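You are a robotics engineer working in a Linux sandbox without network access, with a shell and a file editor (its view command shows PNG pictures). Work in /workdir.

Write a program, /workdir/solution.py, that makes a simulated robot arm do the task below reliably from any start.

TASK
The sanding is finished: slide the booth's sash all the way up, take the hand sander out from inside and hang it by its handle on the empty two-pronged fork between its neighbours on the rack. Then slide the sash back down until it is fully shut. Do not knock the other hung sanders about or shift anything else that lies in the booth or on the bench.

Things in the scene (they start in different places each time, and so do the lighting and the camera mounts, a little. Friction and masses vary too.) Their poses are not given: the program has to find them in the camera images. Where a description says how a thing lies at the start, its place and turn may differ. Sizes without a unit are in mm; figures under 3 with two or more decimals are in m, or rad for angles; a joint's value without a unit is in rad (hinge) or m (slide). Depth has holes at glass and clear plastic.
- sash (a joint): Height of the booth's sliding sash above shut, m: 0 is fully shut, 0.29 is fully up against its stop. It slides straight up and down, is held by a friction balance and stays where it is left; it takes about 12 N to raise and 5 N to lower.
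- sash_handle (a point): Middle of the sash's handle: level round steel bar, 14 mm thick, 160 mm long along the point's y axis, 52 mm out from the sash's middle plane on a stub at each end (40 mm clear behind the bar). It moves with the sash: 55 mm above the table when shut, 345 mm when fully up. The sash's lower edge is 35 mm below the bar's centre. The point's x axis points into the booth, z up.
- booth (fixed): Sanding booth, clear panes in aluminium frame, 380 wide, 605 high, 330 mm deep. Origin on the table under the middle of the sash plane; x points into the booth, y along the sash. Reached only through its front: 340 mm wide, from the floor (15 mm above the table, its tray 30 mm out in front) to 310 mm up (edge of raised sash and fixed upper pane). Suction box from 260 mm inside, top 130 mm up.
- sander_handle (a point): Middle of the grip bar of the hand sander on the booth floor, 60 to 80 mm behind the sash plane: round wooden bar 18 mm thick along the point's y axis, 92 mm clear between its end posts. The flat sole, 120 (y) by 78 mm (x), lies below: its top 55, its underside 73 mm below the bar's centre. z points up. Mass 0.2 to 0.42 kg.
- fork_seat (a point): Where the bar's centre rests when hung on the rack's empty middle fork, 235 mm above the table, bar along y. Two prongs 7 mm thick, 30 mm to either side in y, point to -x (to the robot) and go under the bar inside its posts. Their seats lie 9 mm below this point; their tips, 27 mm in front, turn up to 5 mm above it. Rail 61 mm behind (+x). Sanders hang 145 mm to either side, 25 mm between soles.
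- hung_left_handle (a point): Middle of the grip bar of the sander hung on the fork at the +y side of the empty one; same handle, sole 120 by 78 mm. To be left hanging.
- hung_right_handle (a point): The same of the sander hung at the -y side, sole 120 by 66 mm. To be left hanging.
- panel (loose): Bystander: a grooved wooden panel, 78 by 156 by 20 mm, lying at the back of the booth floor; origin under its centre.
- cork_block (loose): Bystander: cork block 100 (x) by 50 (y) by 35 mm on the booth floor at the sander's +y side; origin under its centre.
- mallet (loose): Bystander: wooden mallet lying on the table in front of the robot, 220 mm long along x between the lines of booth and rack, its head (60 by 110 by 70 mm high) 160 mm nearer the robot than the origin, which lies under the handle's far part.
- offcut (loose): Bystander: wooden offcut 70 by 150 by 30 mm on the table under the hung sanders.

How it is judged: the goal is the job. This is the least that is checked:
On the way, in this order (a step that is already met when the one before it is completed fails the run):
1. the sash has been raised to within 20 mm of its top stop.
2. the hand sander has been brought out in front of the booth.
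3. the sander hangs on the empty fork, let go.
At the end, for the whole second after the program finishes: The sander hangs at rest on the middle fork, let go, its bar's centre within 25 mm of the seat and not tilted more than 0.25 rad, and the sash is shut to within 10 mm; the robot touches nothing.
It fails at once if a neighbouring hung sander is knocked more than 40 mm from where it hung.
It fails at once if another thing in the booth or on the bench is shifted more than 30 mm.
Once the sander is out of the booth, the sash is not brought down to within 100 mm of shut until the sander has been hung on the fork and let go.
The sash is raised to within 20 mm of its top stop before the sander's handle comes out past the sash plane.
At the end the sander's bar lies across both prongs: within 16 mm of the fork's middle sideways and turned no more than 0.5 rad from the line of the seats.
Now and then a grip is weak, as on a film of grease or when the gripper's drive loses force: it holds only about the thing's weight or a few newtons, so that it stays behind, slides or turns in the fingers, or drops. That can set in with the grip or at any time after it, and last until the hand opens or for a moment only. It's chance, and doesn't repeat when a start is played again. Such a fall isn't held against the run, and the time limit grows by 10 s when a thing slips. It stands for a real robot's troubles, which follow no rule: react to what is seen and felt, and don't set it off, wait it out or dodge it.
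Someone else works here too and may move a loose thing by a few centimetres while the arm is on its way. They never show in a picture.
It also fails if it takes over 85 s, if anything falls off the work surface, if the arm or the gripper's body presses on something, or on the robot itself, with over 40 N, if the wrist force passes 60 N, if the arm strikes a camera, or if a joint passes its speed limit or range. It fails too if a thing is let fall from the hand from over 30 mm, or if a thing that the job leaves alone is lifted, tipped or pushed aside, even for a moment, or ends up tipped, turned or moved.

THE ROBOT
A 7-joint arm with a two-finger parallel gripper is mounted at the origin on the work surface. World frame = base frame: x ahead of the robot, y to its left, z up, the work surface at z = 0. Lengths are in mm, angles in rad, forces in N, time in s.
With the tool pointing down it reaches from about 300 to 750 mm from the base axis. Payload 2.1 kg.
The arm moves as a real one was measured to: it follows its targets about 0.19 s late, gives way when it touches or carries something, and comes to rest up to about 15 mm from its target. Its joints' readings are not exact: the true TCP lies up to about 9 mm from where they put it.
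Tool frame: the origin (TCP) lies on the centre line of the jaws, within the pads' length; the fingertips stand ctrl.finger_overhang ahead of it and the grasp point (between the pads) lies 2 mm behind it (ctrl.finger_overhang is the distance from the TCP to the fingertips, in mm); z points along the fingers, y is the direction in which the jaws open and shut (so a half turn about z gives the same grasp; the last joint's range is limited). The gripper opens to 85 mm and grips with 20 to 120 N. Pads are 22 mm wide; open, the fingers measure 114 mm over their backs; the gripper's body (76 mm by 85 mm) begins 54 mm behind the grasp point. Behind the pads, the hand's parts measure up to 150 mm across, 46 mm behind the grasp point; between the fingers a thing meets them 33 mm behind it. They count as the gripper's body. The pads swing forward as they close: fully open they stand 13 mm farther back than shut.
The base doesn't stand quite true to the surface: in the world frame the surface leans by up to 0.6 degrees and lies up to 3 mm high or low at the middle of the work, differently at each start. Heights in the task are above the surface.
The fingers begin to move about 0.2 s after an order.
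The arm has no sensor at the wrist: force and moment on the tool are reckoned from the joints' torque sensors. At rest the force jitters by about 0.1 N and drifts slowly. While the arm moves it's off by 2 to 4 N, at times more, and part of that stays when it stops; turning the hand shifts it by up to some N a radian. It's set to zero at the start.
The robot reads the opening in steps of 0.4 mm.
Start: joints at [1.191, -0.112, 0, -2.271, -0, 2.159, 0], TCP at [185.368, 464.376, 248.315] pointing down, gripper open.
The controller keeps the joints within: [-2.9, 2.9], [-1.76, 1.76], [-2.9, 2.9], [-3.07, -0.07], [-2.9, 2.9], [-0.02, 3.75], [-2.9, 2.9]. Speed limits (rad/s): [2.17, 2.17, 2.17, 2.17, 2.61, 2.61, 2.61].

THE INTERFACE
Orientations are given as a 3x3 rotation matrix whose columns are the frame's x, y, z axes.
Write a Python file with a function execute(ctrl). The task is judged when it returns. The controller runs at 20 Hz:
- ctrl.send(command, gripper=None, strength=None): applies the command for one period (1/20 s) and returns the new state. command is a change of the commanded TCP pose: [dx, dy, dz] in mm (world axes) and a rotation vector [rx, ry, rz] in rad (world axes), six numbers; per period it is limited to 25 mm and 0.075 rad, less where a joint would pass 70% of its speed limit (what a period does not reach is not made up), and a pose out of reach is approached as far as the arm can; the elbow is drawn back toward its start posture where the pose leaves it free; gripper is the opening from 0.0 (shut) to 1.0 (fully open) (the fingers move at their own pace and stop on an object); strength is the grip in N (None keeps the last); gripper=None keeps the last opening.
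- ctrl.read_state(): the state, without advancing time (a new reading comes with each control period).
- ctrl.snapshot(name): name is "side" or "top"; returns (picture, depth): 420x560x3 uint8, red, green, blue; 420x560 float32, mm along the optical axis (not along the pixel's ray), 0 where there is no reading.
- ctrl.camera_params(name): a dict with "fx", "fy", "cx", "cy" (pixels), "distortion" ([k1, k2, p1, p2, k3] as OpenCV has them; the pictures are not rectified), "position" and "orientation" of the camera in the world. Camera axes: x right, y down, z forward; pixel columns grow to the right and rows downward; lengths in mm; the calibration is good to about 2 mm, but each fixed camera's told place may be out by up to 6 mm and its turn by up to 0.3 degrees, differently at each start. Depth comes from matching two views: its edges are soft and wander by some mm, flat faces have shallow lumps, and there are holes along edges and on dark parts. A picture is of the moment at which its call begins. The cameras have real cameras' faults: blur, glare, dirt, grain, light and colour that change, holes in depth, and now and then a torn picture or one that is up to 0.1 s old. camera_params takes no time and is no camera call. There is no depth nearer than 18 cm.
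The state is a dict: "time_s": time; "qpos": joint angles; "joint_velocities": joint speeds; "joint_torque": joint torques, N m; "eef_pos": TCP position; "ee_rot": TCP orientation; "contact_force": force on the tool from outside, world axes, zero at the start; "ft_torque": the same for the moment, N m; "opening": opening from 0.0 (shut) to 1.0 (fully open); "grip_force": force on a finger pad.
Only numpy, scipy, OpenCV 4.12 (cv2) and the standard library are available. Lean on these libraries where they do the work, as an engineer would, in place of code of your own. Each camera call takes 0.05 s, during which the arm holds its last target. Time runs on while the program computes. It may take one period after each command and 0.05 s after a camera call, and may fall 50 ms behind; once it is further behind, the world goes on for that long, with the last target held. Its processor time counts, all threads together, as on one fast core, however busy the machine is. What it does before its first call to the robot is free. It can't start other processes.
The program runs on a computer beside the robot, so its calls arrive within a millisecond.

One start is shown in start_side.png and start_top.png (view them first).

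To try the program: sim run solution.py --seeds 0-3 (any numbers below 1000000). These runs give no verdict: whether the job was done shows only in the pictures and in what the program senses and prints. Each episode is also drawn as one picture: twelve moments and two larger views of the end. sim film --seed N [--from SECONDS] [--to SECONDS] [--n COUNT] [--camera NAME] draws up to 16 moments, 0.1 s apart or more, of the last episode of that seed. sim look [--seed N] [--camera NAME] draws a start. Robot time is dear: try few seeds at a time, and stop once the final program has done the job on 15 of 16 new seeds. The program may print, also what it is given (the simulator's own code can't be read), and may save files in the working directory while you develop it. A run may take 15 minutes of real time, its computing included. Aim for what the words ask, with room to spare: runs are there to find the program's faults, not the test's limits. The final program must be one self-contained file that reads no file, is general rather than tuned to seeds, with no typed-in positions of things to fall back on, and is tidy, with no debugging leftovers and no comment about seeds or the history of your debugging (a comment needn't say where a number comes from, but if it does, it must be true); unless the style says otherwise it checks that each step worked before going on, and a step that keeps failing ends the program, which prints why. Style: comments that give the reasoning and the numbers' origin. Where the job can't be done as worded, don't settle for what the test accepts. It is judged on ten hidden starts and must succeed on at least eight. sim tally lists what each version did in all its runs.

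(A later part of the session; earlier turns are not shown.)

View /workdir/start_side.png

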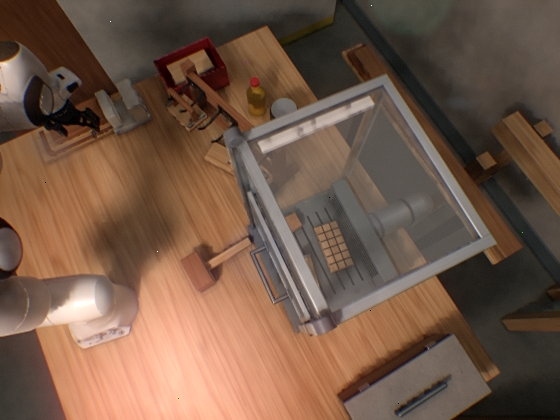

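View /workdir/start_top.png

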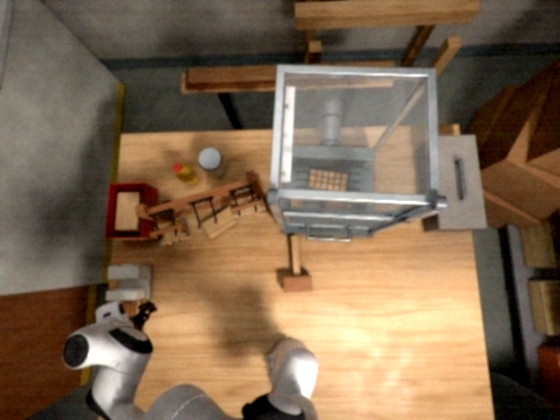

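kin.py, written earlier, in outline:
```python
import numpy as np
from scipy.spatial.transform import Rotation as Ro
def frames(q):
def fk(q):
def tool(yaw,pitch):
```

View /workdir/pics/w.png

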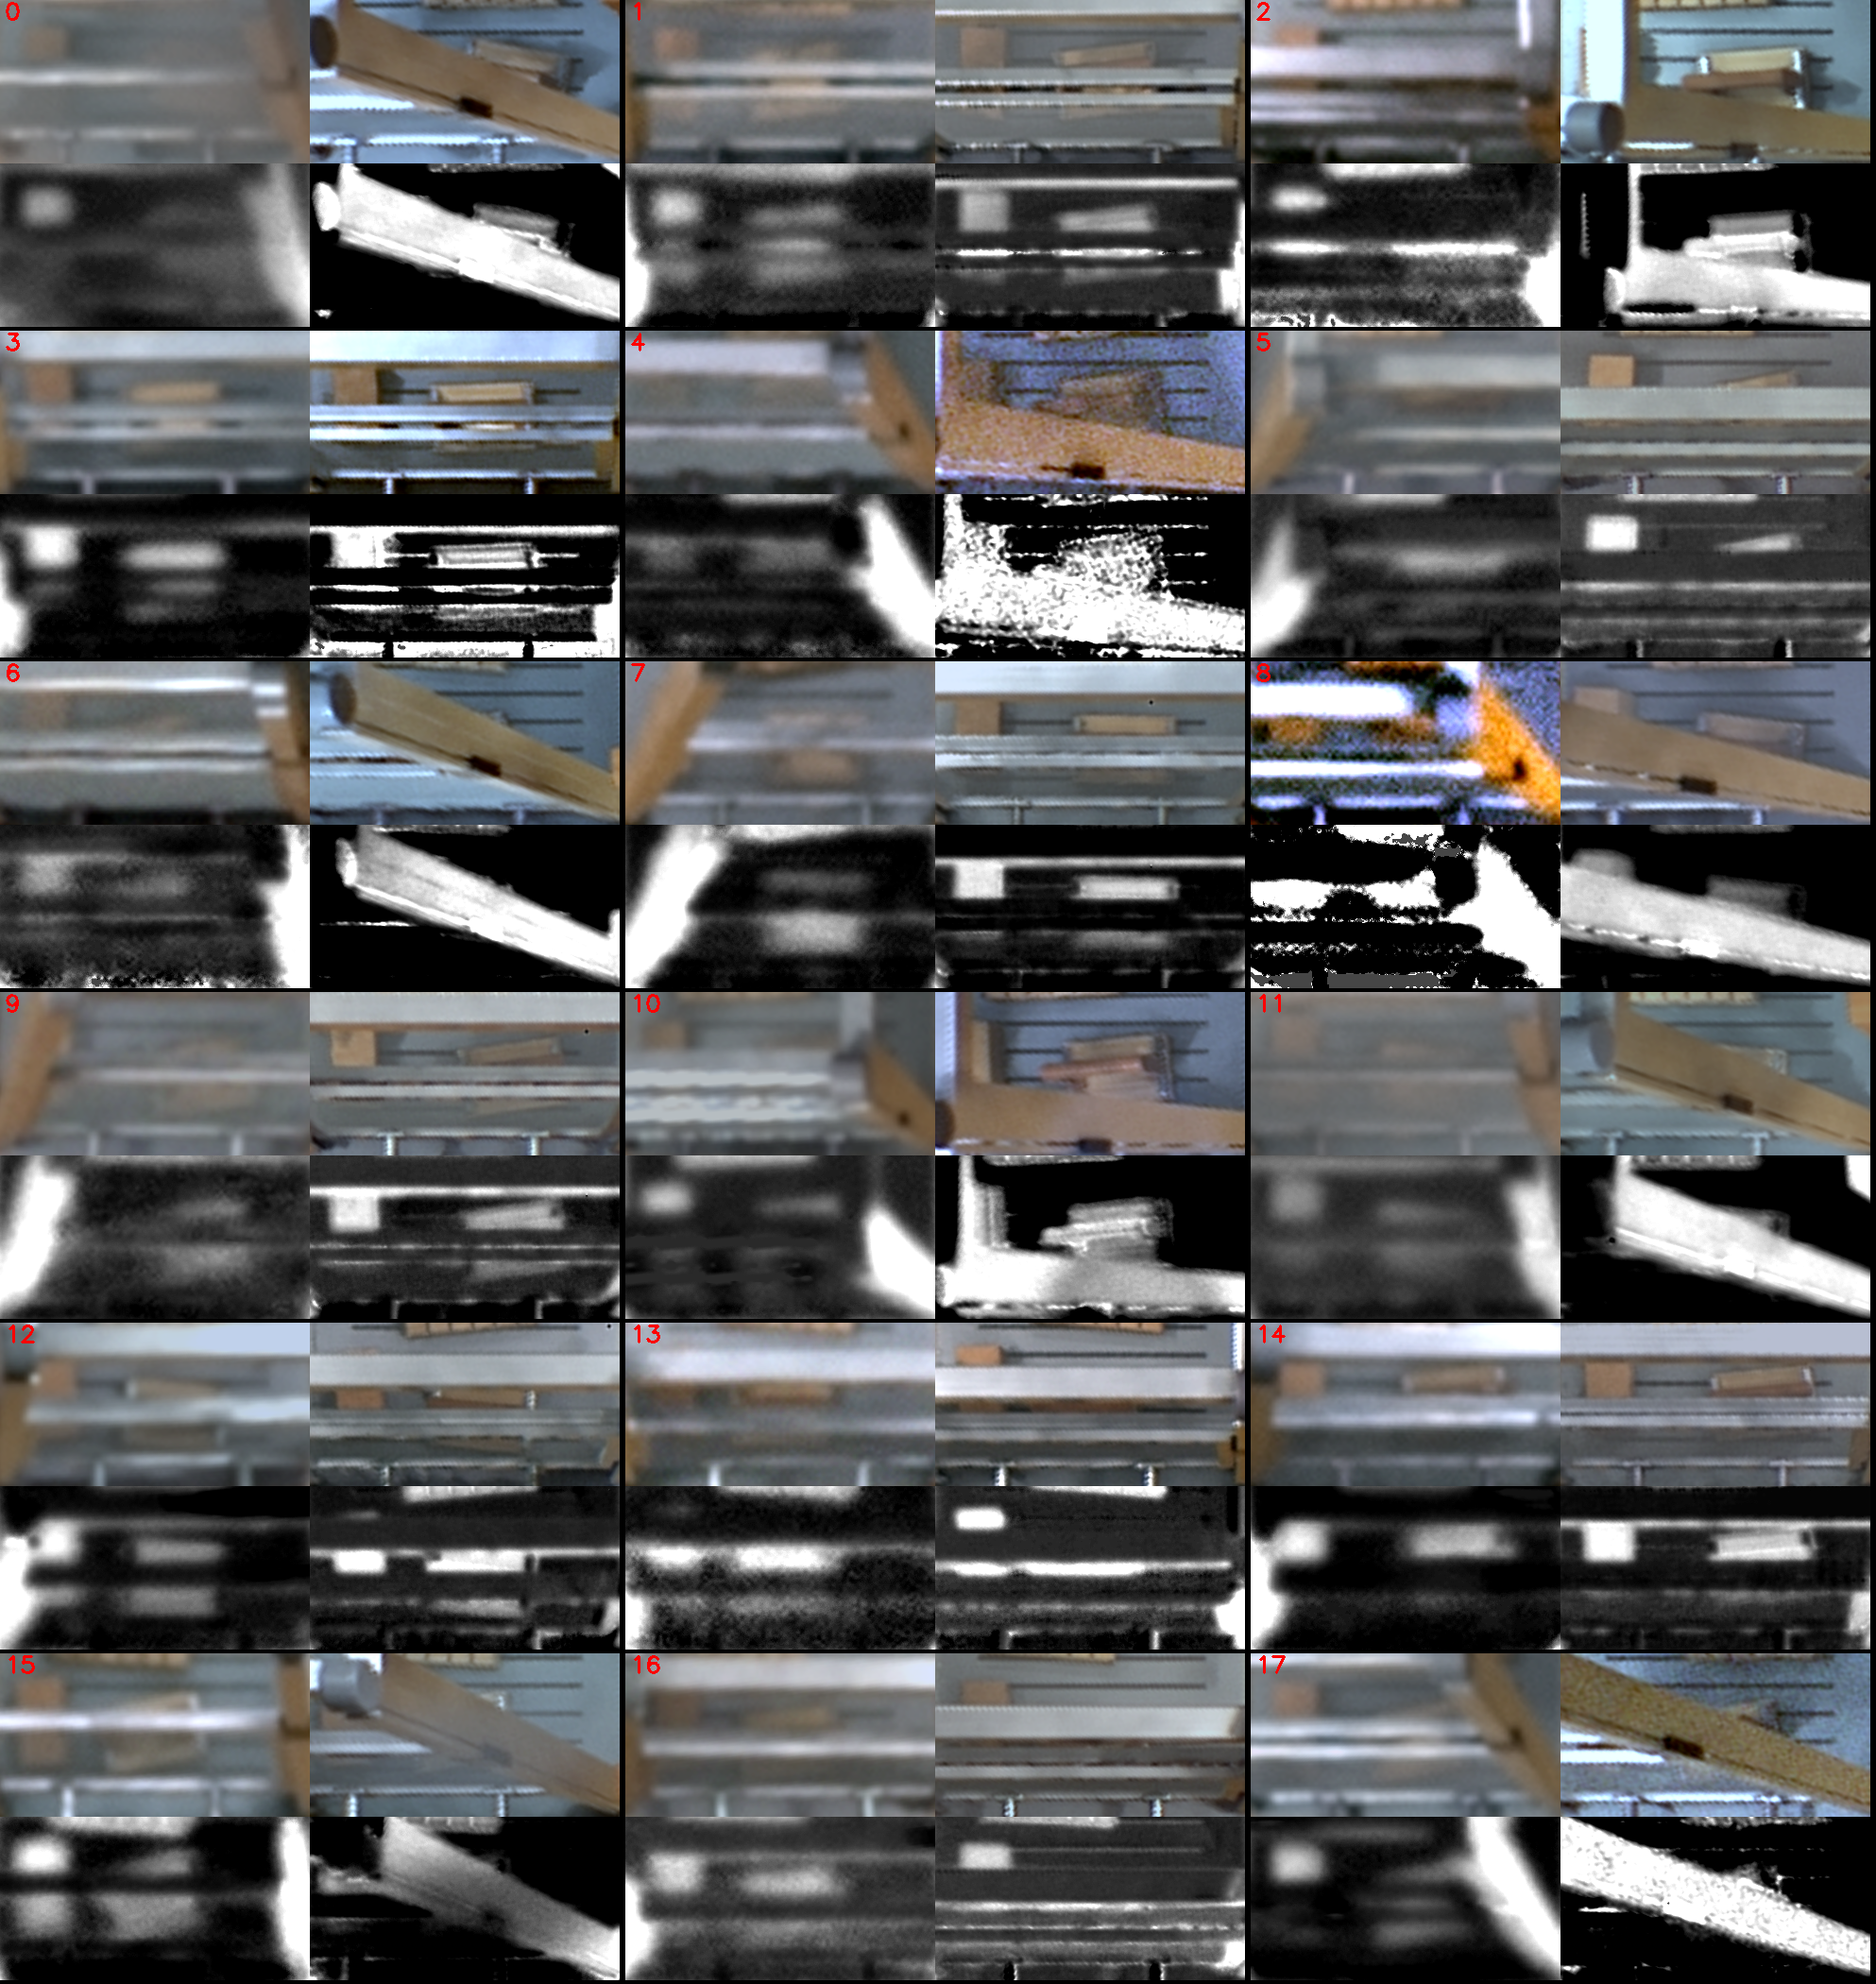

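```bash
cd /workdir; cat > ident.py <<'E'
from kin import *
import pickle,glob
np.set_printoptions(precision=2,suppress=True,linewidth=200)
VM=np.array([2.17]*4+[2.61]*3)
def cstep(q,d,k=0.05,it=3,lam=1e-4,w=1,mask=np.ones(7)):
    p,R,_=fk(q); dp=d[:3]*min(1,25/max(np.linalg.norm(d[:3]),1e-9)); dr=d[3:]*min(1,.075/max(np.linalg.norm(d[3:]),1e-9))
    p=p+dp;R=Ro.from_rotvec(dr).as_matrix()@R; q0=q
    for j in range(it):
        pc,Rc,J=fk(q);e=np.r_[(p-pc)/1000,Ro.from_matrix(R@Rc.T).as_rotvec()]
        Ji=J.T@np.linalg.inv(J@J.T+lam*np.eye(6))
        q=np.clip(q+Ji@e+(np.eye(7)-np.linalg.pinv(J)@J)@((Q0-q)*mask)*k*(j==0),LO,HI)
    s=np.max(abs(q-q0)/(VM*.7*.05))
    return q0+(q-q0)/max(s,1)
if __name__=='__main__':
  logs=[pickle.load(open(f,'rb'))['log'] for f in sorted(glob.glob('data/e1_*'))]
  for k in (0,.02,.05,.1,.2,.4):
    r=[]
    for log in logs:
        q=Q0.copy();p,R=log[0][1],log[0][2];qs=[]
        for _,p1,R1,s in log:
            q=cstep(q,np.r_[p1-p,Ro.from_matrix(R1@R.T).as_rotvec()],k);p,R=p1,R1;qs.append(q)
        Q=np.array([l[3]['qpos'] for l in log]);r.append(np.sqrt(((np.array(qs)[:-4]-Q[4:])**2).mean()))
    print(k,np.array(r)*10)
  log=logs[2]
  for l in log[::6]:
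    s=l[3];q=s['qpos'];J=fk(q)[2];n=np.linalg.svd(J)[2][-1];n*=np.sign(n[0]);print(round(s['time_s'],1),q,round(n@(Q0-q),2),round(n@s['joint_velocities'],2),n)
E
python3 ident.py
```

```text
0 [1.82 2.66 2.48 0.44]
0.02 [2.97 1.04 8.57 1.66]
0.05 [3.69 1.13 1.12 9.85]
0.1 [ 4.04  1.21  1.19 10.1 ]
0.2 [ 4.56  1.27  4.88 10.2 ]
0.4 [ 4.94  1.29  4.92 10.27]
0.7 [ 1.19 -0.11  0.   -2.27  0.    2.16  0.  ] 0.0 0.0 [ 0.71  0.   -0.69 -0.   -0.09  0.    0.07]
0.9 [ 1.19 -0.11 -0.01 -2.27  0.    2.16  0.05] -0.0 0.02 [ 0.71 -0.   -0.69 -0.   -0.09  0.    0.07]
1.2 [ 1.13 -0.16 -0.03 -2.31 -0.    2.16  0.32] -0.01 -0.03 [ 0.71 -0.   -0.69  0.   -0.13 -0.    0.1 ]
1.6 [ 1.02 -0.24 -0.06 -2.38 -0.    2.16  0.63] -0.02 -0.05 [ 0.7  -0.01 -0.67  0.   -0.2  -0.    0.15]
1.9 [ 0.9  -0.31 -0.08 -2.42  0.    2.16  0.94] -0.04 -0.05 [ 0.69 -0.02 -0.65 -0.   -0.25  0.    0.19]
2.1 [ 0.82 -0.35 -0.08 -2.44  0.    2.16  1.2 ] -0.05 -0.01 [ 0.68 -0.02 -0.64 -0.   -0.27  0.    0.21]
2.5 [ 0.78 -0.36 -0.07 -2.47 -0.    2.17  1.27] -0.06 -0.09 [ 0.68 -0.02 -0.64  0.   -0.28 -0.    0.22]
2.8 [ 0.67 -0.46 -0.11 -2.56 -0.05  2.19  1.32] -0.11 -0.08 [ 0.65 -0.03 -0.62  0.   -0.35 -0.01  0.27]
3.0 [ 0.47 -0.58 -0.19 -2.68 -0.12  2.22  1.34] -0.19 -0.14 [ 0.6  -0.06 -0.58  0.01 -0.42 -0.04  0.33]
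3.4 [ 0.3  -0.63 -0.25 -2.73 -0.16  2.27  1.34] -0.21 -0.18 [ 0.57 -0.08 -0.57  0.01 -0.46 -0.06  0.35]
3.6 [ 0.23 -0.63 -0.25 -2.74 -0.17  2.29  1.34] -0.19 -0.04 [ 0.57 -0.08 -0.57  0.01 -0.47 -0.06  0.36]
4.0 [ 0.2  -0.61 -0.25 -2.77 -0.17  2.39  1.32] -0.19 -0.18 [ 0.54 -0.08 -0.56  0.02 -0.5  -0.05  0.37]
4.2 [ 0.16 -0.53 -0.31 -2.82 -0.17  2.6   1.22] -0.23 -0.07 [ 0.49 -0.07 -0.56  0.02 -0.54 -0.04  0.38]
4.5 [ 0.19 -0.38 -0.46 -2.84 -0.1   2.85  1.03] -0.32 -0.21 [ 0.42 -0.07 -0.54  0.01 -0.59 -0.02  0.42]
4.8 [ 0.51 -0.24 -0.81 -2.83  0.17  3.05  0.7 ] -0.44 -0.09 [ 0.28 -0.08 -0.43 -0.02 -0.69  0.02  0.5 ]
5.2 [ 0.96 -0.21 -1.25 -2.78  0.34  3.14  0.5 ] -0.36 -0.03 [ 0.05 -0.08 -0.22 -0.05 -0.77  0.04  0.59]
5.5 [ 1.15 -0.21 -1.44 -2.76  0.36  3.17  0.47] 0.26 -0.01 [ 0.04  0.06  0.13  0.05  0.78 -0.03 -0.6 ]
5.8 [ 1.16 -0.21 -1.45 -2.76  0.36  3.17  0.47] 0.25 0.0 [ 0.04  0.06  0.13  0.05  0.78 -0.03 -0.6 ]
6.3 [ 1.16 -0.21 -1.45 -2.76  0.36  3.17  0.47] 0.25 -0.0 [ 0.04  0.06  0.13  0.05  0.78 -0.03 -0.6 ]
6.7 [ 1.31 -0.21 -1.62 -2.73  0.36  3.18  0.45] 0.17 0.06 [ 0.09  0.06  0.08  0.05  0.78 -0.03 -0.61]
7.0 [ 1.39 -0.22 -1.7  -2.72  0.36  3.18  0.45] 0.12 -0.01 [ 0.11  0.06  0.05  0.05  0.78 -0.03 -0.61]
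7.2 [ 1.39 -0.22 -1.7  -2.72  0.35  3.18  0.45] 0.13 -0.02 [ 0.11  0.06  0.05  0.05  0.78 -0.03 -0.61]
7.5 [ 1.51 -0.23 -1.83 -2.71  0.34  3.2   0.45] 0.11 0.02 [ 0.12  0.04  0.05  0.05  0.78 -0.03 -0.61]
7.8 [ 1.79 -0.28 -2.1  -2.67  0.34  3.26  0.45] 0.22 -0.02 [ 0.06  0.    0.1   0.05  0.77 -0.02 -0.63]
8.2 [ 1.99 -0.35 -2.28 -2.62  0.34  3.31  0.44] -0.44 0.02 [ 0.01  0.03 -0.17 -0.05 -0.75  0.01  0.64]
8.4 [ 2.05 -0.4  -2.33 -2.59  0.36  3.32  0.42] -0.46 -0.12 [ 0.03  0.03 -0.18 -0.06 -0.74  0.    0.64]
8.8 [ 2.06 -0.41 -2.33 -2.59  0.38  3.32  0.39] -0.42 -0.09 [ 0.03  0.03 -0.18 -0.06 -0.74  0.    0.64]
9.1 [ 2.06 -0.41 -2.33 -2.58  0.4   3.32  0.38] -0.39 -0.04 [ 0.03  0.04 -0.17 -0.06 -0.74  0.    0.64]
9.3 [ 2.07 -0.41 -2.32 -2.57  0.42  3.33  0.38] -0.36 -0.04 [ 0.02  0.04 -0.17 -0.07 -0.74  0.    0.65]
9.7 [ 2.07 -0.41 -2.32 -2.57  0.43  3.33  0.37] -0.34 -0.05 [ 0.02  0.04 -0.17 -0.07 -0.74  0.    0.65]
10.2 [ 2.07 -0.41 -2.31 -2.57  0.45  3.33  0.36] -0.32 -0.03 [ 0.02  0.04 -0.17 -0.07 -0.74  0.    0.65]
10.6 [ 2.06 -0.41 -2.31 -2.57  0.47  3.33  0.36] -0.29 -0.15 [ 0.02  0.04 -0.16 -0.07 -0.74  0.    0.65]
10.8 [ 2.   -0.4  -2.25 -2.57  0.48  3.29  0.36] 0.1 0.01 [ 0.04 -0.01  0.1   0.08  0.75 -0.02 -0.64]
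11.2 [ 1.76 -0.3  -2.02 -2.58  0.5   3.16  0.38] -0.31 -0.01 [ 0.2   0.08 -0.07  0.07  0.76 -0.06 -0.6 ]
11.4 [ 1.34 -0.15 -1.57 -2.58  0.63  3.04  0.34] -0.26 -0.14 [ 0.16  0.2  -0.06  0.09  0.76 -0.12 -0.58]
11.8 [ 0.9  -0.11 -1.14 -2.59  0.46  2.98  0.51] -0.51 -0.35 [ 0.47 -0.14 -0.55 -0.05 -0.54  0.07  0.4 ]
12.1 [ 0.56 -0.16 -0.84 -2.58  0.21  2.9   0.74] -0.34 -0.47 [ 0.56 -0.1  -0.62 -0.02 -0.43  0.03  0.32]
12.3 [ 0.41 -0.22 -0.7  -2.55  0.13  2.81  0.81] -0.21 -0.3 [ 0.57 -0.11 -0.61 -0.01 -0.44  0.02  0.32]
12.7 [ 0.34 -0.25 -0.63 -2.54  0.11  2.76  0.82] -0.13 -0.21 [ 0.58 -0.11 -0.61 -0.01 -0.43  0.02  0.31]
12.9 [ 0.3  -0.25 -0.58 -2.54  0.11  2.75  0.82] -0.07 -0.14 [ 0.58 -0.1  -0.61 -0.01 -0.43  0.02  0.31]
13.2 [ 0.26 -0.25 -0.55 -2.54  0.12  2.75  0.82] -0.01 -0.18 [ 0.59 -0.09 -0.62 -0.01 -0.42  0.02  0.3 ]
13.6 [ 0.22 -0.25 -0.5  -2.53  0.13  2.73  0.82] 0.06 -0.18 [ 0.6  -0.09 -0.62 -0.01 -0.4   0.02  0.29]
13.8 [ 0.18 -0.26 -0.47 -2.52  0.14  2.71  0.82] 0.12 -0.17 [ 0.61 -0.08 -0.63 -0.01 -0.39  0.02  0.28]
14.2 [ 0.15 -0.26 -0.43 -2.51  0.15  2.7   0.81] 0.18 -0.15 [ 0.61 -0.08 -0.63 -0.01 -0.38  0.03  0.27]
14.4 [ 0.12 -0.27 -0.4  -2.5   0.16  2.68  0.81] 0.23 -0.14 [ 0.62 -0.07 -0.63 -0.01 -0.37  0.03  0.27]
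14.8 [ 0.09 -0.27 -0.37 -2.5   0.17  2.66  0.81] 0.28 -0.13 [ 0.62 -0.07 -0.63 -0.01 -0.37  0.03  0.26]
15.1 [ 0.06 -0.28 -0.34 -2.49  0.18  2.64  0.8 ] 0.32 -0.12 [ 0.63 -0.06 -0.63 -0.01 -0.36  0.03  0.26]
15.3 [ 0.04 -0.28 -0.32 -2.48  0.18  2.63  0.8 ] 0.36 -0.11 [ 0.63 -0.06 -0.63 -0.01 -0.36  0.03  0.26]
15.7 [ 0.01 -0.29 -0.3  -2.47  0.19  2.61  0.8 ] 0.39 -0.1 [ 0.64 -0.06 -0.63 -0.01 -0.36  0.03  0.25]
15.9 [-0.01 -0.29 -0.28 -2.46  0.19  2.59  0.8 ] 0.43 -0.09 [ 0.64 -0.06 -0.63 -0.01 -0.35  0.04  0.25]
16.2 [-0.03 -0.3  -0.26 -2.45  0.19  2.57  0.8 ] 0.46 -0.08 [ 0.64 -0.05 -0.63 -0.01 -0.35  0.04  0.25]
16.6 [-0.04 -0.3  -0.25 -2.44  0.2   2.56  0.8 ] 0.48 -0.07 [ 0.64 -0.05 -0.63 -0.01 -0.35  0.04  0.25]
16.9 [-0.06 -0.31 -0.23 -2.44  0.2   2.55  0.8 ] 0.5 -0.06 [ 0.65 -0.05 -0.63 -0.01 -0.35  0.04  0.25]
17.1 [-0.06 -0.31 -0.23 -2.47  0.25  2.59  0.75] 0.52 -0.18 [ 0.64 -0.05 -0.63 -0.02 -0.36  0.05  0.26]
17.4 [-0.05 -0.26 -0.23 -2.51  0.3   2.69  0.67] 0.54 -0.08 [ 0.63 -0.04 -0.64 -0.02 -0.35  0.05  0.25]
17.8 [-0.05 -0.24 -0.23 -2.51  0.31  2.7   0.64] 0.56 -0.02 [ 0.64 -0.04 -0.65 -0.02 -0.33  0.05  0.24]
18.1 [-0.06 -0.24 -0.22 -2.51  0.31  2.7   0.64] 0.57 -0.08 [ 0.64 -0.04 -0.65 -0.02 -0.33  0.05  0.24]
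18.4 [-0.09 -0.3  -0.2  -2.51  0.29  2.66  0.64] 0.57 -0.08 [ 0.62 -0.04 -0.63 -0.02 -0.38  0.05  0.27]
18.6 [-0.12 -0.37 -0.19 -2.51  0.27  2.6   0.64] 0.57 -0.03 [ 0.61 -0.05 -0.6  -0.02 -0.42  0.06  0.3 ]
18.9 [-0.13 -0.38 -0.18 -2.54  0.27  2.59  0.64] 0.56 -0.02 [ 0.6  -0.05 -0.6  -0.02 -0.42  0.06  0.3 ]
19.2 [-0.14 -0.39 -0.18 -2.63  0.27  2.64  0.64] 0.53 -0.02 [ 0.58 -0.05 -0.6  -0.02 -0.44  0.06  0.32]
19.6 [-0.15 -0.39 -0.2  -2.75  0.27  2.72  0.6 ] 0.46 0.02 [ 0.53 -0.05 -0.59 -0.02 -0.49  0.06  0.35]
19.9 [-0.15 -0.39 -0.22 -2.82  0.28  2.77  0.57] 0.4 -0.02 [ 0.49 -0.05 -0.58 -0.03 -0.53  0.06  0.37]
20.1 [-0.15 -0.39 -0.22 -2.83  0.28  2.78  0.56] 0.4 -0.01 [ 0.49 -0.05 -0.58 -0.03 -0.53  0.06  0.37]
20.8 [-0.15 -0.39 -0.22 -2.83  0.29  2.78  0.56] 0.4 0.0 [ 0.49 -0.05 -0.58 -0.03 -0.53  0.06  0.37]
21.1 [-0.15 -0.39 -0.2  -2.84  0.29  2.78  0.56] 0.41 -0.05 [ 0.48 -0.05 -0.58 -0.03 -0.53  0.06  0.37]
21.4 [-0.15 -0.42 -0.11 -2.87  0.29  2.78  0.65] 0.4 -0.06 [ 0.47 -0.03 -0.57 -0.03 -0.55  0.06  0.39]
21.6 [-0.15 -0.48  0.04 -2.9   0.29  2.75  0.82] 0.4 -0.07 [ 0.44 -0.   -0.56 -0.03 -0.58  0.06  0.4 ]
21.9 [-0.12 -0.55  0.2  -2.92  0.29  2.68  1.02] 0.41 0.05 [ 0.44  0.04 -0.55 -0.03 -0.58  0.07  0.4 ]
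22.2 [-0.07 -0.59  0.34 -2.91  0.29  2.62  1.22] 0.41 0.05 [ 0.45  0.08 -0.55 -0.03 -0.57  0.08  0.4 ]
22.6 [-0.03 -0.59  0.44 -2.87  0.29  2.56  1.36] 0.44 0.07 [ 0.47  0.11 -0.55 -0.03 -0.56  0.08  0.39]
22.9 [ 0.01 -0.59  0.47 -2.84  0.29  2.53  1.45] 0.43 0.1 [ 0.48  0.13 -0.55 -0.03 -0.55  0.09  0.39]
23.1 [ 0.03 -0.58  0.47 -2.83  0.29  2.53  1.47] 0.42 0.11 [ 0.49  0.13 -0.55 -0.03 -0.54  0.09  0.38]
```

```bash
cd /workdir; cat > id2.py <<'E'
from ident import *
logs=[pickle.load(open(f,'rb'))['log'] for f in sorted(glob.glob('data/e1_*'))]
for mask in ([0,1,1,1,1,1,0],[0,0,1,0,1,0,0],[0,0,1,0,0,0,0]):
  for k in (.01,.02,.05,.1):
    r=[]
    for log in logs:
        q=Q0.copy();p,R=log[0][1],log[0][2];qs=[]
        for _,p1,R1,s in log:
            q=cstep(q,np.r_[p1-p,Ro.from_matrix(R1@R.T).as_rotvec()],k,mask=np.array(mask));p,R=p1,R1;qs.append(q)
        Q=np.array([l[3]['qpos'] for l in log]);r.append(np.sqrt(((np.array(qs)[:-4]-Q[4:])**2).mean()))
    print(mask,k,np.array(r)*10)
log=logs[3]
for l in log[:120:2]: print(l[3]['time_s'].__round__(2),l[1],l[3]['eef_pos']-l[1],l[3]['contact_force'])
E
python3 id2.py
```

```text
[0, 1, 1, 1, 1, 1, 0] 0.01 [1.89 0.82 0.94 0.32]
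[0, 1, 1, 1, 1, 1, 0] 0.02 [2.05 0.35 0.42 0.26]
[0, 1, 1, 1, 1, 1, 0] 0.05 [2.45 0.55 0.6  0.34]
[0, 1, 1, 1, 1, 1, 0] 0.1 [2.79 0.88 6.06 0.55]
[0, 0, 1, 0, 1, 0, 0] 0.01 [1.78 0.91 1.03 0.29]
[0, 0, 1, 0, 1, 0, 0] 0.02 [1.78 0.47 0.54 0.24]
[0, 0, 1, 0, 1, 0, 0] 0.05 [1.06 0.52 0.54 0.45]
[0, 0, 1, 0, 1, 0, 0] 0.1 [1.42 0.79 6.25 0.72]
[0, 0, 1, 0, 0, 0, 0] 0.01 [2.11 0.7  8.58 0.43]
[0, 0, 1, 0, 0, 0, 0] 0.02 [2.45 0.53 8.84 0.43]
[0, 0, 1, 0, 0, 0, 0] 0.05 [2.93 9.73 9.06 0.42]
[0, 0, 1, 0, 0, 0, 0] 0.1 [ 3.14 10.37  6.13  0.46]
0.65 [185.94 464.31 249.2 ] [-0.4   0.45 -0.08] [-0.02 -0.28  0.08]
0.75 [189.08 460.73 249.87] [-3.47  4.   -0.76] [-0.13 -0.04  0.01]
0.85 [195.22 453.72 251.18] [-8.32 10.49 -2.06] [-0.03  0.18  0.56]
0.95 [204.09 443.6  253.08] [-12.91  18.69  -3.9 ] [-0.6   0.21 -0.29]
1.05 [215.32 430.8  255.48] [-16.35  26.15  -5.98] [ 0.35  0.85 -1.1 ]
1.15 [228.39 415.89 258.28] [-18.61  31.54  -7.64] [ 1.71 -0.16 -0.87]
1.25 [242.75 399.51 261.35] [-19.91  34.87  -8.42] [ 2.46 -1.35  0.3 ]
1.35 [257.77 382.38 264.56] [-20.51  36.43  -8.38] [ 3.41 -1.96 -0.94]
1.45 [272.79 365.25 267.77] [-20.52  36.4   -7.86] [ 4.76 -3.05 -0.89]
1.55 [287.15 348.87 270.84] [-19.9   34.93  -7.12] [ 5.51 -3.31 -0.76]
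1.65 [300.23 333.96 273.63] [-18.57  32.13  -6.29] [ 7.46 -4.03 -1.63]
1.75 [311.45 321.16 276.03] [-16.47  28.15  -5.35] [ 6.46 -5.64 -1.56]
1.85 [320.32 311.04 277.93] [-13.51  23.2   -4.31] [ 7.32 -8.3  -0.39]
1.95 [326.46 304.03 279.24] [-9.61 17.43 -3.17] [ 7.49 -8.05 -0.93]
2.05 [329.6  300.45 279.92] [-4.92 10.88 -2.05] [  7.61 -10.37  -0.53]
2.15 [330.31 299.86 279.82] [-0.43  4.55 -0.78] [  6.47 -10.1   -0.97]
2.25 [332.79 298.77 278.36] [-0.48  2.34  1.21] [  5.42 -10.95  -0.11]
2.35 [337.67 296.63 275.48] [-4.18  4.1   3.8 ] [  5.96 -11.15  -1.11]
2.45 [344.81 293.49 271.28] [-9.26  7.46  6.66] [  5.52 -10.4   -0.12]
2.55 [353.99 289.46 265.87] [-13.83  10.08   9.58] [  6.08 -11.12   0.15]
2.65 [364.92 284.66 259.43] [-17.57  11.41  12.45] [  6.01 -11.48  -0.22]
2.75 [377.29 279.22 252.15] [-20.7   11.77  15.25] [  5.28 -12.09   0.66]
2.85 [390.7  273.33 244.24] [-23.13  11.79  17.51] [  5.22 -13.3    0.46]
2.95 [404.76 267.15 235.96] [-24.82  11.64  18.95] [  5.31 -12.6    1.97]
3.05 [419.04 260.88 227.55] [-25.81  11.27  19.64] [  6.56 -13.53   0.25]
3.15 [433.1  254.7  219.27] [-26.08  10.56  19.78] [  4.42 -13.96   0.55]
3.25 [446.51 248.81 211.37] [-25.63   9.46  19.45] [  4.26 -14.41   1.87]
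3.35 [458.87 243.38 204.09] [-24.46   7.96  18.66] [  3.32 -15.57   1.57]
3.45 [469.81 238.57 197.64] [-22.87   6.11  17.12] [  2.77 -14.57   3.05]
3.55 [478.99 234.54 192.24] [-22.02   3.47  14.04] [  2.14 -14.96   0.96]
3.65 [486.12 231.4  188.03] [-20.74   0.54  10.58] [  2.08 -15.1    1.01]
3.75 [491.01 229.26 185.16] [-17.85  -1.95   7.64] [  1.56 -15.21   0.46]
3.85 [493.49 228.17 183.7 ] [-13.53  -3.97   4.9 ] [  1.23 -16.65   2.4 ]
3.95 [493.8  228.03 183.51] [-8.73 -5.52  2.1 ] [  0.84 -15.82   1.8 ]
4.05 [493.8  228.03 183.51] [-5.75 -5.79  0.28] [  1.18 -14.86   1.7 ]
4.15 [493.8  228.03 183.51] [-4.45 -5.2  -0.34] [  1.57 -15.     2.05]
4.25 [493.8  228.03 183.51] [-3.86 -4.9  -0.15] [  2.17 -15.5    2.13]
4.35 [493.8  228.03 183.51] [-3.63 -4.79  0.11] [  1.64 -15.71   1.12]
4.45 [493.8  228.03 183.51] [-3.56 -4.76  0.18] [  1.58 -15.73   1.06]
4.55 [493.8  228.03 183.51] [-3.56 -4.76  0.18] [  1.57 -15.72   1.27]
4.65 [493.8  228.03 183.51] [-3.57 -4.76  0.18] [  1.51 -15.74   1.19]
5.05 [494.14 228.49 183.5 ] [-3.91 -5.21  0.19] [  1.43 -15.77   1.21]
5.15 [496.13 231.15 183.4 ] [-5.85 -7.85  0.34] [  1.11 -15.99   1.15]
5.25 [497.36 232.79 183.34] [-6.35 -9.13  0.88] [  0.94 -16.7    1.56]
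5.35 [497.36 232.79 183.34] [-4.9  -7.91  1.42] [  1.26 -15.7    1.57]
5.45 [497.36 232.79 183.34] [-3.83 -6.53  1.46] [  1.42 -16.52   2.08]
5.55 [497.36 232.79 183.34] [-3.44 -5.62  1.1 ] [  1.66 -16.33   1.77]
5.65 [497.36 232.79 183.34] [-3.41 -5.08  0.77] [  1.12 -16.41   1.55]
5.75 [497.36 232.79 183.34] [-3.49 -4.78  0.61] [  1.69 -16.65   1.68]
5.85 [497.53 232.78 183.04] [-3.68 -4.71  0.9 ] [  1.55 -16.44   1.54]
5.95 [498.85 232.67 180.74] [-4.95 -4.64  3.22] [  1.69 -16.6    1.5 ]
6.05 [501.38 232.47 176.3 ] [-7.19 -4.75  7.25] [  1.2  -16.01   1.78]
6.15 [504.95 232.19 170.05] [-9.79 -5.28 11.86] [  1.68 -15.47   1.91]
6.25 [509.28 231.85 162.46] [-12.2   -5.68  16.07] [  1.33 -16.08   1.85]
6.35 [514.06 231.48 154.09] [-14.02  -6.07  19.08] [  1.76 -15.48   2.62]
6.45 [518.93 231.1  145.56] [-15.01  -6.56  20.56] [  1.13 -15.65   2.54]
6.55 [523.52 230.73 137.5 ] [-15.1   -7.05  20.43] [  0.65 -16.1    2.13]
6.65 [527.51 230.42 130.52] [-14.32  -7.37  18.81] [  1.75 -15.84   2.06]
6.75 [530.59 230.18 125.12] [-12.76  -7.51  15.84] [  0.89 -15.71   2.04]
6.85 [532.53 230.03 121.71] [-10.52  -7.46  11.78] [  1.52 -15.52   1.18]
```

```bash
cd /workdir; cat > reach.py <<'E'
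from ident import *
from multiprocessing import Pool
import sys
MASK=np.array([0,1,1,1,1,1,0])
D=np.radians
def H(yaw,pitch,swing=0): return tool(yaw,D(pitch))@Ro.from_euler('y',D(swing)).as_matrix()
def run(a):
    (bx,by,ba,rx,ry,ra,sy,sx,sa,h),P=a
    B=lambda p: Ro.from_euler('z',ba).apply(p)+[bx,by,0]; K=lambda p: Ro.from_euler('z',ra).apply(p)+[rx,ry,0]
    sg=np.sign(by); az=np.degrees(np.arctan2(by,bx)-ba)
    Rs=H(ba,P['ps'],P['ss']*az); Rg=H(ba+sa,P['pg'],P['sg']*sg); Rk=H(ra,P['pg'],P['sg']*sg)
    lane=min(bx-105,rx-100,420)
    def pol(y,z,pt): return np.array([lane,y,z]),H(np.arctan2(y,lane)*.7,pt)
    W=[('t0',np.array([330,330,280.]),H(.7,5))]
    if by<0: W+=[('t1',*pol(0,280,12))]
    W+=[('pre',B([-52,0,h])-65*Rs[:,2],Rs),('bar',B([-52,0,h]),Rs),('up',B([-52,0,345]),Rs),('off',B([-52,0,345])-60*Rs[:,2],Rs),
     ('dn',B([-100,sy,260]),H(ba,25)),('front',B([-20,sy,180]),H(ba+sa,36,P['sg']*sg)),('preg',B([sx,sy,88])-55*Rg[:,2],Rg),('grasp',B([sx,sy,88]),Rg),('lift',B([sx-20,sy,103]),Rg),
     ('out1',B([-10,sy,125]),H(ba,P['pg']-8,P['sg']*sg)),('out',B([-85,sy,P['cz']]),H(ba,P['pc'])),('mid',*pol(0,P['cz']+20,P['pc']-5)),('prek',K([-95,0,262]),Rk),('hang',K([0,0,235]),Rk),('offk',K([0,0,235])-80*Rk[:,2],Rk),
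     ('mid2',*pol(0,340,20)),('pre2',B([-52,0,345])-65*Rs[:,2],Rs),('up2',B([-52,0,345]),Rs),('shut',B([-52,0,55]),Rs),('end',B([-52,0,55])-70*Rs[:,2],Rs)]
    q=Q0.copy();out=[]
    for nm,p,R in W:
        m=np.full(7,9.);n=0
        for n in range(90):
            pc,Rc,_=fk(q);d=np.r_[p-pc,Ro.from_matrix(R@Rc.T).as_rotvec()];s=max(np.linalg.norm(d[:3])/9,np.linalg.norm(d[3:])/.05)
            if s<.05:break
            q=cstep(q,d/max(s,1),.025,it=2,mask=MASK);m=np.minimum(m,np.minimum(q-LO,HI-q))
        out.append((nm,m.min(),m.argmin()+1,np.linalg.norm(d[:3]),n))
    return out
def lay(i):
    r=np.random.default_rng(i);sg=r.choice([-1,1]);by=r.uniform(130,325)
    return (r.uniform(465,590),sg*by,r.uniform(-.08,.08),r.uniform(462,600),-sg*r.uniform(max(180,445-by),325),r.uniform(-.17,.12),r.uniform(-65,5),r.uniform(60,80),r.uniform(-.2,.2),r.uniform(55,125))
if __name__=='__main__':
  base=dict(ps=28,ss=0,pg=42,sg=0,cz=180,pc=22)
  for ch in eval(sys.argv[1]):
    P={**base,**ch}
    with Pool(4) as pl: R=pl.map(run,[(lay(i),P) for i in range(60)])
    st={}
    for i,o in enumerate(R):
        for nm,m,j,e,n in o:
            if m<.01: st.setdefault((nm,int(j),'+' if lay(i)[1]>0 else '-'),[]).append(int(e))
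    print(ch,sum(any(x[1]<.01 for x in o) for o in R),np.mean([sum(x[4] for x in o) for o in R])*.05,st)
E
OMP_NUM_THREADS=1 python3 reach.py "[{},dict(ss=.7),dict(ss=-.7),dict(ss=.7,sg=10),dict(ss=-.7,sg=-10)]"
```

```text
{} 34 34.69 {('bar', 7, '+'): [0, 0, 0, 0, 0, 0, 0, 0, 0, 0, 0, 0, 0, 0, 0, 0, 0, 0, 0, 0, 0, 0, 0, 0, 0, 0, 0, 0, 0, 0, 0, 0, 0], ('grasp', 6, '+'): [2, 15, 0], ('lift', 6, '+'): [0, 10, 0], ('pre', 7, '+'): [0, 0, 0, 0, 0, 0, 0, 0, 0, 0, 0, 0, 0, 0, 0, 0, 0, 0, 0, 0, 0, 0], ('front', 7, '+'): [0, 0, 0, 0, 0, 0, 0, 0, 0, 0, 0, 0, 0, 0, 0, 0, 0, 0, 0, 0, 0, 0, 0, 0, 0, 0, 0, 0, 0], ('preg', 7, '+'): [0, 0, 0, 0, 0, 0, 0, 0, 0, 0, 0, 0, 0, 0, 0, 0, 0, 0, 0, 0, 0, 0, 0, 0, 0, 0, 0, 0, 0], ('grasp', 7, '+'): [0, 0, 0, 0, 0, 0, 0, 0, 0, 0, 0, 0, 0, 0, 0, 0, 0, 0, 0, 0, 0, 0, 0, 0, 0, 0, 0, 0], ('lift', 7, '+'): [0, 0, 0, 0, 0, 0, 0, 0, 0, 0, 0, 0, 0, 0, 0, 0, 0, 0, 0, 0, 0, 0, 0, 0, 0, 0], ('out1', 7, '+'): [0, 0, 0, 0, 0, 0, 0, 0, 0, 0, 0, 0, 0, 0, 0, 0, 0, 0, 0, 0, 0, 0, 0, 0, 0, 0], ('shut', 7, '+'): [0, 0, 0, 0, 0, 0, 0, 0, 0, 0, 0, 0, 0, 0, 0, 0, 0, 0, 0, 0, 0, 0, 0, 0, 0, 0, 0], ('end', 7, '+'): [0, 0, 0, 0, 0, 0, 0, 0, 0, 0, 0, 0, 0, 0, 0, 0, 0, 0, 0, 0, 0, 0, 0, 0, 0], ('up', 7, '+'): [0, 0], ('dn', 7, '+'): [0], ('out', 7, '+'): [0]}
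{'ss': 0.7} 37 37.285833333333336 {('pre', 7, '+'): [0, 0, 0, 0, 0, 0, 0, 0, 0, 0, 0, 0, 0, 0, 0, 0, 0, 0, 0, 0, 0, 0, 0, 0, 0, 0, 0, 0, 0, 0, 0, 0, 0], ('bar', 7, '+'): [0, 0, 0, 0, 0, 0, 0, 0, 0, 0, 0, 0, 0, 0, 0, 0, 0, 0, 0, 0, 0, 0, 0, 0, 0, 0, 0, 0, 0, 0, 0, 0, 0, 0, 0, 0, 0], ('front', 7, '+'): [0, 0, 0, 0, 0, 0, 0, 0, 0, 0, 0, 0, 0, 0, 0, 0, 0, 0, 0, 0, 0, 0, 0, 0, 0, 0, 0, 0, 0, 0, 0, 0, 0], ('preg', 7, '+'): [0, 0, 0, 0, 0, 0, 0, 0, 0, 0, 0, 0, 0, 0, 0, 0, 0, 0, 0, 0, 0, 0, 0, 0, 0, 0, 0, 0, 0, 0, 0, 0, 0], ('grasp', 6, '+'): [2, 0, 15, 5], ('lift', 6, '+'): [0, 0, 10, 3], ('shut', 7, '+'): [0, 0, 0, 0, 0, 0, 0, 0, 0, 0, 0, 0, 0, 0, 0, 0, 0, 0, 0, 0, 0, 0, 0, 0, 0, 0, 0, 0, 0, 0, 0, 0, 0, 0], ('end', 7, '+'): [0, 0, 0, 0, 0, 0, 0, 0, 0, 0, 0, 0, 0, 0, 0, 0, 0, 0, 0, 0, 0, 0, 0, 0, 0, 0, 0, 0, 0, 0], ('up', 7, '+'): [0, 0, 0, 0, 0, 0, 0, 0, 0, 0, 0, 0, 0, 0, 0, 0, 0, 0, 0, 0], ('grasp', 7, '+'): [0, 0, 0, 0, 0, 0, 0, 0, 0, 0, 0, 0, 0, 0, 0, 0, 0, 0, 0, 0, 0, 0, 0, 0, 0, 0, 0, 0, 0, 0], ('lift', 7, '+'): [0, 0, 0, 0, 0, 0, 0, 0, 0, 0, 0, 0, 0, 0, 0, 0, 0, 0, 0, 0, 0, 0, 0, 0, 0, 0, 0, 0], ('out1', 7, '+'): [0, 0, 0, 0, 0, 0, 0, 0, 0, 0, 0, 0, 0, 0, 0, 0, 0, 0, 0, 0, 0, 0, 0, 0, 0, 0, 0, 0], ('dn', 7, '+'): [0, 0, 0, 0, 0, 0, 0], ('out', 7, '+'): [0, 0, 0, 0], ('off', 7, '+'): [0]}
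{'ss': -0.7} 49 31.55 {('grasp', 6, '+'): [0, 15, 0], ('shut', 6, '+'): [8, 0, 0, 5], ('pre', 7, '-'): [0, 0, 0, 0], ('bar', 7, '-'): [0, 0, 0, 0, 0, 0, 0, 0, 0, 0, 0, 0, 0, 0, 0, 0], ('shut', 1, '-'): [12], ('end', 6, '-'): [0], ('front', 7, '+'): [0, 0, 0, 0, 0, 0, 0, 0, 0, 0, 0, 0, 0, 0, 0, 0, 0, 0, 0, 0, 0, 0, 0, 0, 0, 0, 0, 0], ('preg', 7, '+'): [0, 0, 0, 0, 0, 0, 0, 0, 0, 0, 0, 0, 0, 0, 0, 0, 0, 0, 0, 0, 0, 0, 0, 0, 0, 0, 0, 0], ('grasp', 7, '+'): [0, 0, 0, 0, 0, 0, 0, 0, 0, 0, 0, 0, 0, 0, 0, 0, 0, 0, 0, 0, 0, 0, 0, 0, 0, 0, 0], ('lift', 7, '+'): [0, 0, 0, 0, 0, 0, 0, 0, 0, 0, 0, 0, 0, 0, 0, 0, 0, 0, 0, 0, 0, 0, 0, 0, 0], ('out1', 7, '+'): [0, 0, 0, 0, 0, 0, 0, 0, 0, 0, 0, 0, 0, 0, 0, 0, 0, 0, 0, 0, 0, 0, 0, 0, 0], ('shut', 7, '-'): [0, 0, 0, 0, 0, 0, 0, 0, 0, 0, 0, 0], ('end', 7, '-'): [0, 0, 0, 0, 0, 0, 0, 0, 0, 0, 0, 0], ('shut', 6, '-'): [7], ('pre', 4, '+'): [0], ('lift', 6, '+'): [10, 0], ('end', 4, '+'): [4], ('out', 7, '+'): [0], ('end', 6, '+'): [0]}
{'ss': 0.7, 'sg': 10} 37 36.73500000000001 {('pre', 7, '+'): [0, 0, 0, 0, 0, 0, 0, 0, 0, 0, 0, 0, 0, 0, 0, 0, 0, 0, 0, 0, 0, 0, 0, 0, 0, 0, 0, 0, 0, 0, 0, 0, 0], ('bar', 7, '+'): [0, 0, 0, 0, 0, 0, 0, 0, 0, 0, 0, 0, 0, 0, 0, 0, 0, 0, 0, 0, 0, 0, 0, 0, 0, 0, 0, 0, 0, 0, 0, 0, 0, 0, 0, 0, 0], ('front', 7, '+'): [0, 0, 0, 0, 0, 0, 0, 0, 0, 0, 0, 0, 0, 0, 0, 0, 0, 0, 0, 0, 0, 0, 0, 0, 0, 0, 0, 0, 0, 0, 0, 0, 0, 0, 0, 0], ('preg', 7, '+'): [0, 0, 0, 0, 0, 0, 0, 0, 0, 0, 0, 0, 0, 0, 0, 0, 0, 0, 0, 0, 0, 0, 0, 0, 0, 0, 0, 0, 0, 0, 0, 0, 0, 0, 0, 0], ('grasp', 7, '+'): [0, 0, 0, 0, 0, 0, 0, 0, 0, 0, 0, 0, 0, 0, 0, 0, 0, 0, 0, 0, 0, 0, 0, 0, 0, 0, 0, 0, 0, 0, 0, 0, 0, 0, 0], ('shut', 7, '+'): [0, 0, 0, 0, 0, 0, 0, 0, 0, 0, 0, 0, 0, 0, 0, 0, 0, 0, 0, 0, 0, 0, 0, 0, 0, 0, 0, 0, 0, 0, 0, 0, 0], ('end', 7, '+'): [0, 0, 0, 0, 0, 0, 0, 0, 0, 0, 0, 0, 0, 0, 0, 0, 0, 0, 0, 0, 0, 0, 0, 0, 0, 0, 0, 0, 0, 0, 0, 0], ('up', 7, '+'): [0, 0, 0, 0, 0, 0, 0, 0, 0, 0, 0, 0, 0, 0, 0, 0, 0, 0, 0, 0], ('lift', 7, '+'): [0, 0, 0, 0, 0,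 0, 0, 0, 0, 0, 0, 0, 0, 0, 0, 0, 0, 0, 0, 0, 0, 0, 0, 0, 0, 0, 0, 0, 0, 0, 0], ('out1', 7, '+'): [0, 0, 0, 0, 0, 0, 0, 0, 0, 0, 0, 0, 0, 0, 0, 0, 0, 0, 0, 0, 0, 0, 0], ('dn', 7, '+'): [0, 0, 0, 0, 0, 0, 0], ('mid', 1, '+'): [0, 0], ('out', 7, '+'): [0, 0], ('off', 7, '+'): [0]}
{'ss': -0.7, 'sg': -10} 50 31.330000000000002 {('grasp', 6, '+'): [8, 5, 3, 4, 10, 6, 10, 0, 6, 14, 0, 6, 9], ('lift', 6, '+'): [7, 3, 1, 0, 9, 4, 8, 0, 4, 13, 0, 5, 7], ('mid', 5, '+'): [0, 0, 0], ('prek', 6, '+'): [117, 58, 106, 78, 43], ('hang', 6, '+'): [126, 57, 86, 69, 47], ('offk', 6, '+'): [171, 101, 142, 125, 92], ('mid2', 6, '+'): [205, 210, 209, 214, 209], ('pre2', 6, '+'): [175, 196, 204, 173, 161], ('up2', 6, '+'): [108, 150, 158, 109, 100], ('shut', 6, '+'): [0, 0, 0, 0, 0, 24], ('pre', 7, '-'): [0, 0, 0, 0], ('bar', 7, '-'): [0, 0, 0, 0, 0, 0, 0, 0, 0, 0, 0, 0, 0, 0, 0, 0], ('shut', 7, '-'): [0, 0, 0, 0, 0, 0, 0, 0, 0, 0, 0, 0, 0, 0], ('end', 7, '-'): [0, 0, 0, 0, 0, 0, 0, 0, 0, 0, 0, 0, 0, 0], ('out', 1, '+'): [71], ('mid', 6, '+'): [82, 90], ('front', 7, '+'): [0, 0, 0, 0, 1, 0, 0, 0, 0, 0, 0, 0, 0, 0, 0], ('preg', 7, '+'): [0, 0, 0, 0, 0, 0, 0, 0, 1, 0, 0, 0, 0, 0, 0], ('grasp', 7, '+'): [0, 0, 0, 0, 0, 0, 0, 0, 0, 0], ('lift', 7, '+'): [0, 0, 0, 0, 0, 0, 0, 0, 0, 0], ('out1', 7, '+'): [0, 0, 0, 0, 0, 0, 0, 0, 0], ('prek', 7, '-'): [0, 0, 0, 0], ('hang', 7, '-'): [0, 0, 0], ('out', 7, '+'): [0, 0, 0, 0, 0, 0, 0, 0], ('mid', 7, '+'): [0, 0, 0, 0, 0, 0], ('out', 6, '+'): [95], ('preg', 6, '+'): [0, 0, 0, 3], ('preg', 7, '-'): [0], ('grasp', 7, '-'): [0], ('lift', 7, '-'): [0], ('offk', 7, '-'): [0, 0], ('shut', 6, '-'): [7], ('pre', 4, '+'): [0], ('end', 4, '+'): [4], ('grasp', 6, '-'): [7, 0], ('lift', 6, '-'): [6, 0], ('out', 6, '-'): [89], ('mid', 6, '-'): [380], ('prek', 2, '-'): [435], ('hang', 2, '-'): [358], ('offk', 2, '-'): [359], ('mid2', 2, '-'): [243], ('pre2', 2, '-'): [270], ('up2', 2, '-'): [351], ('shut', 2, '-'): [526], ('end', 1, '-'): [474], ('end', 6, '+'):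 [0]}
```

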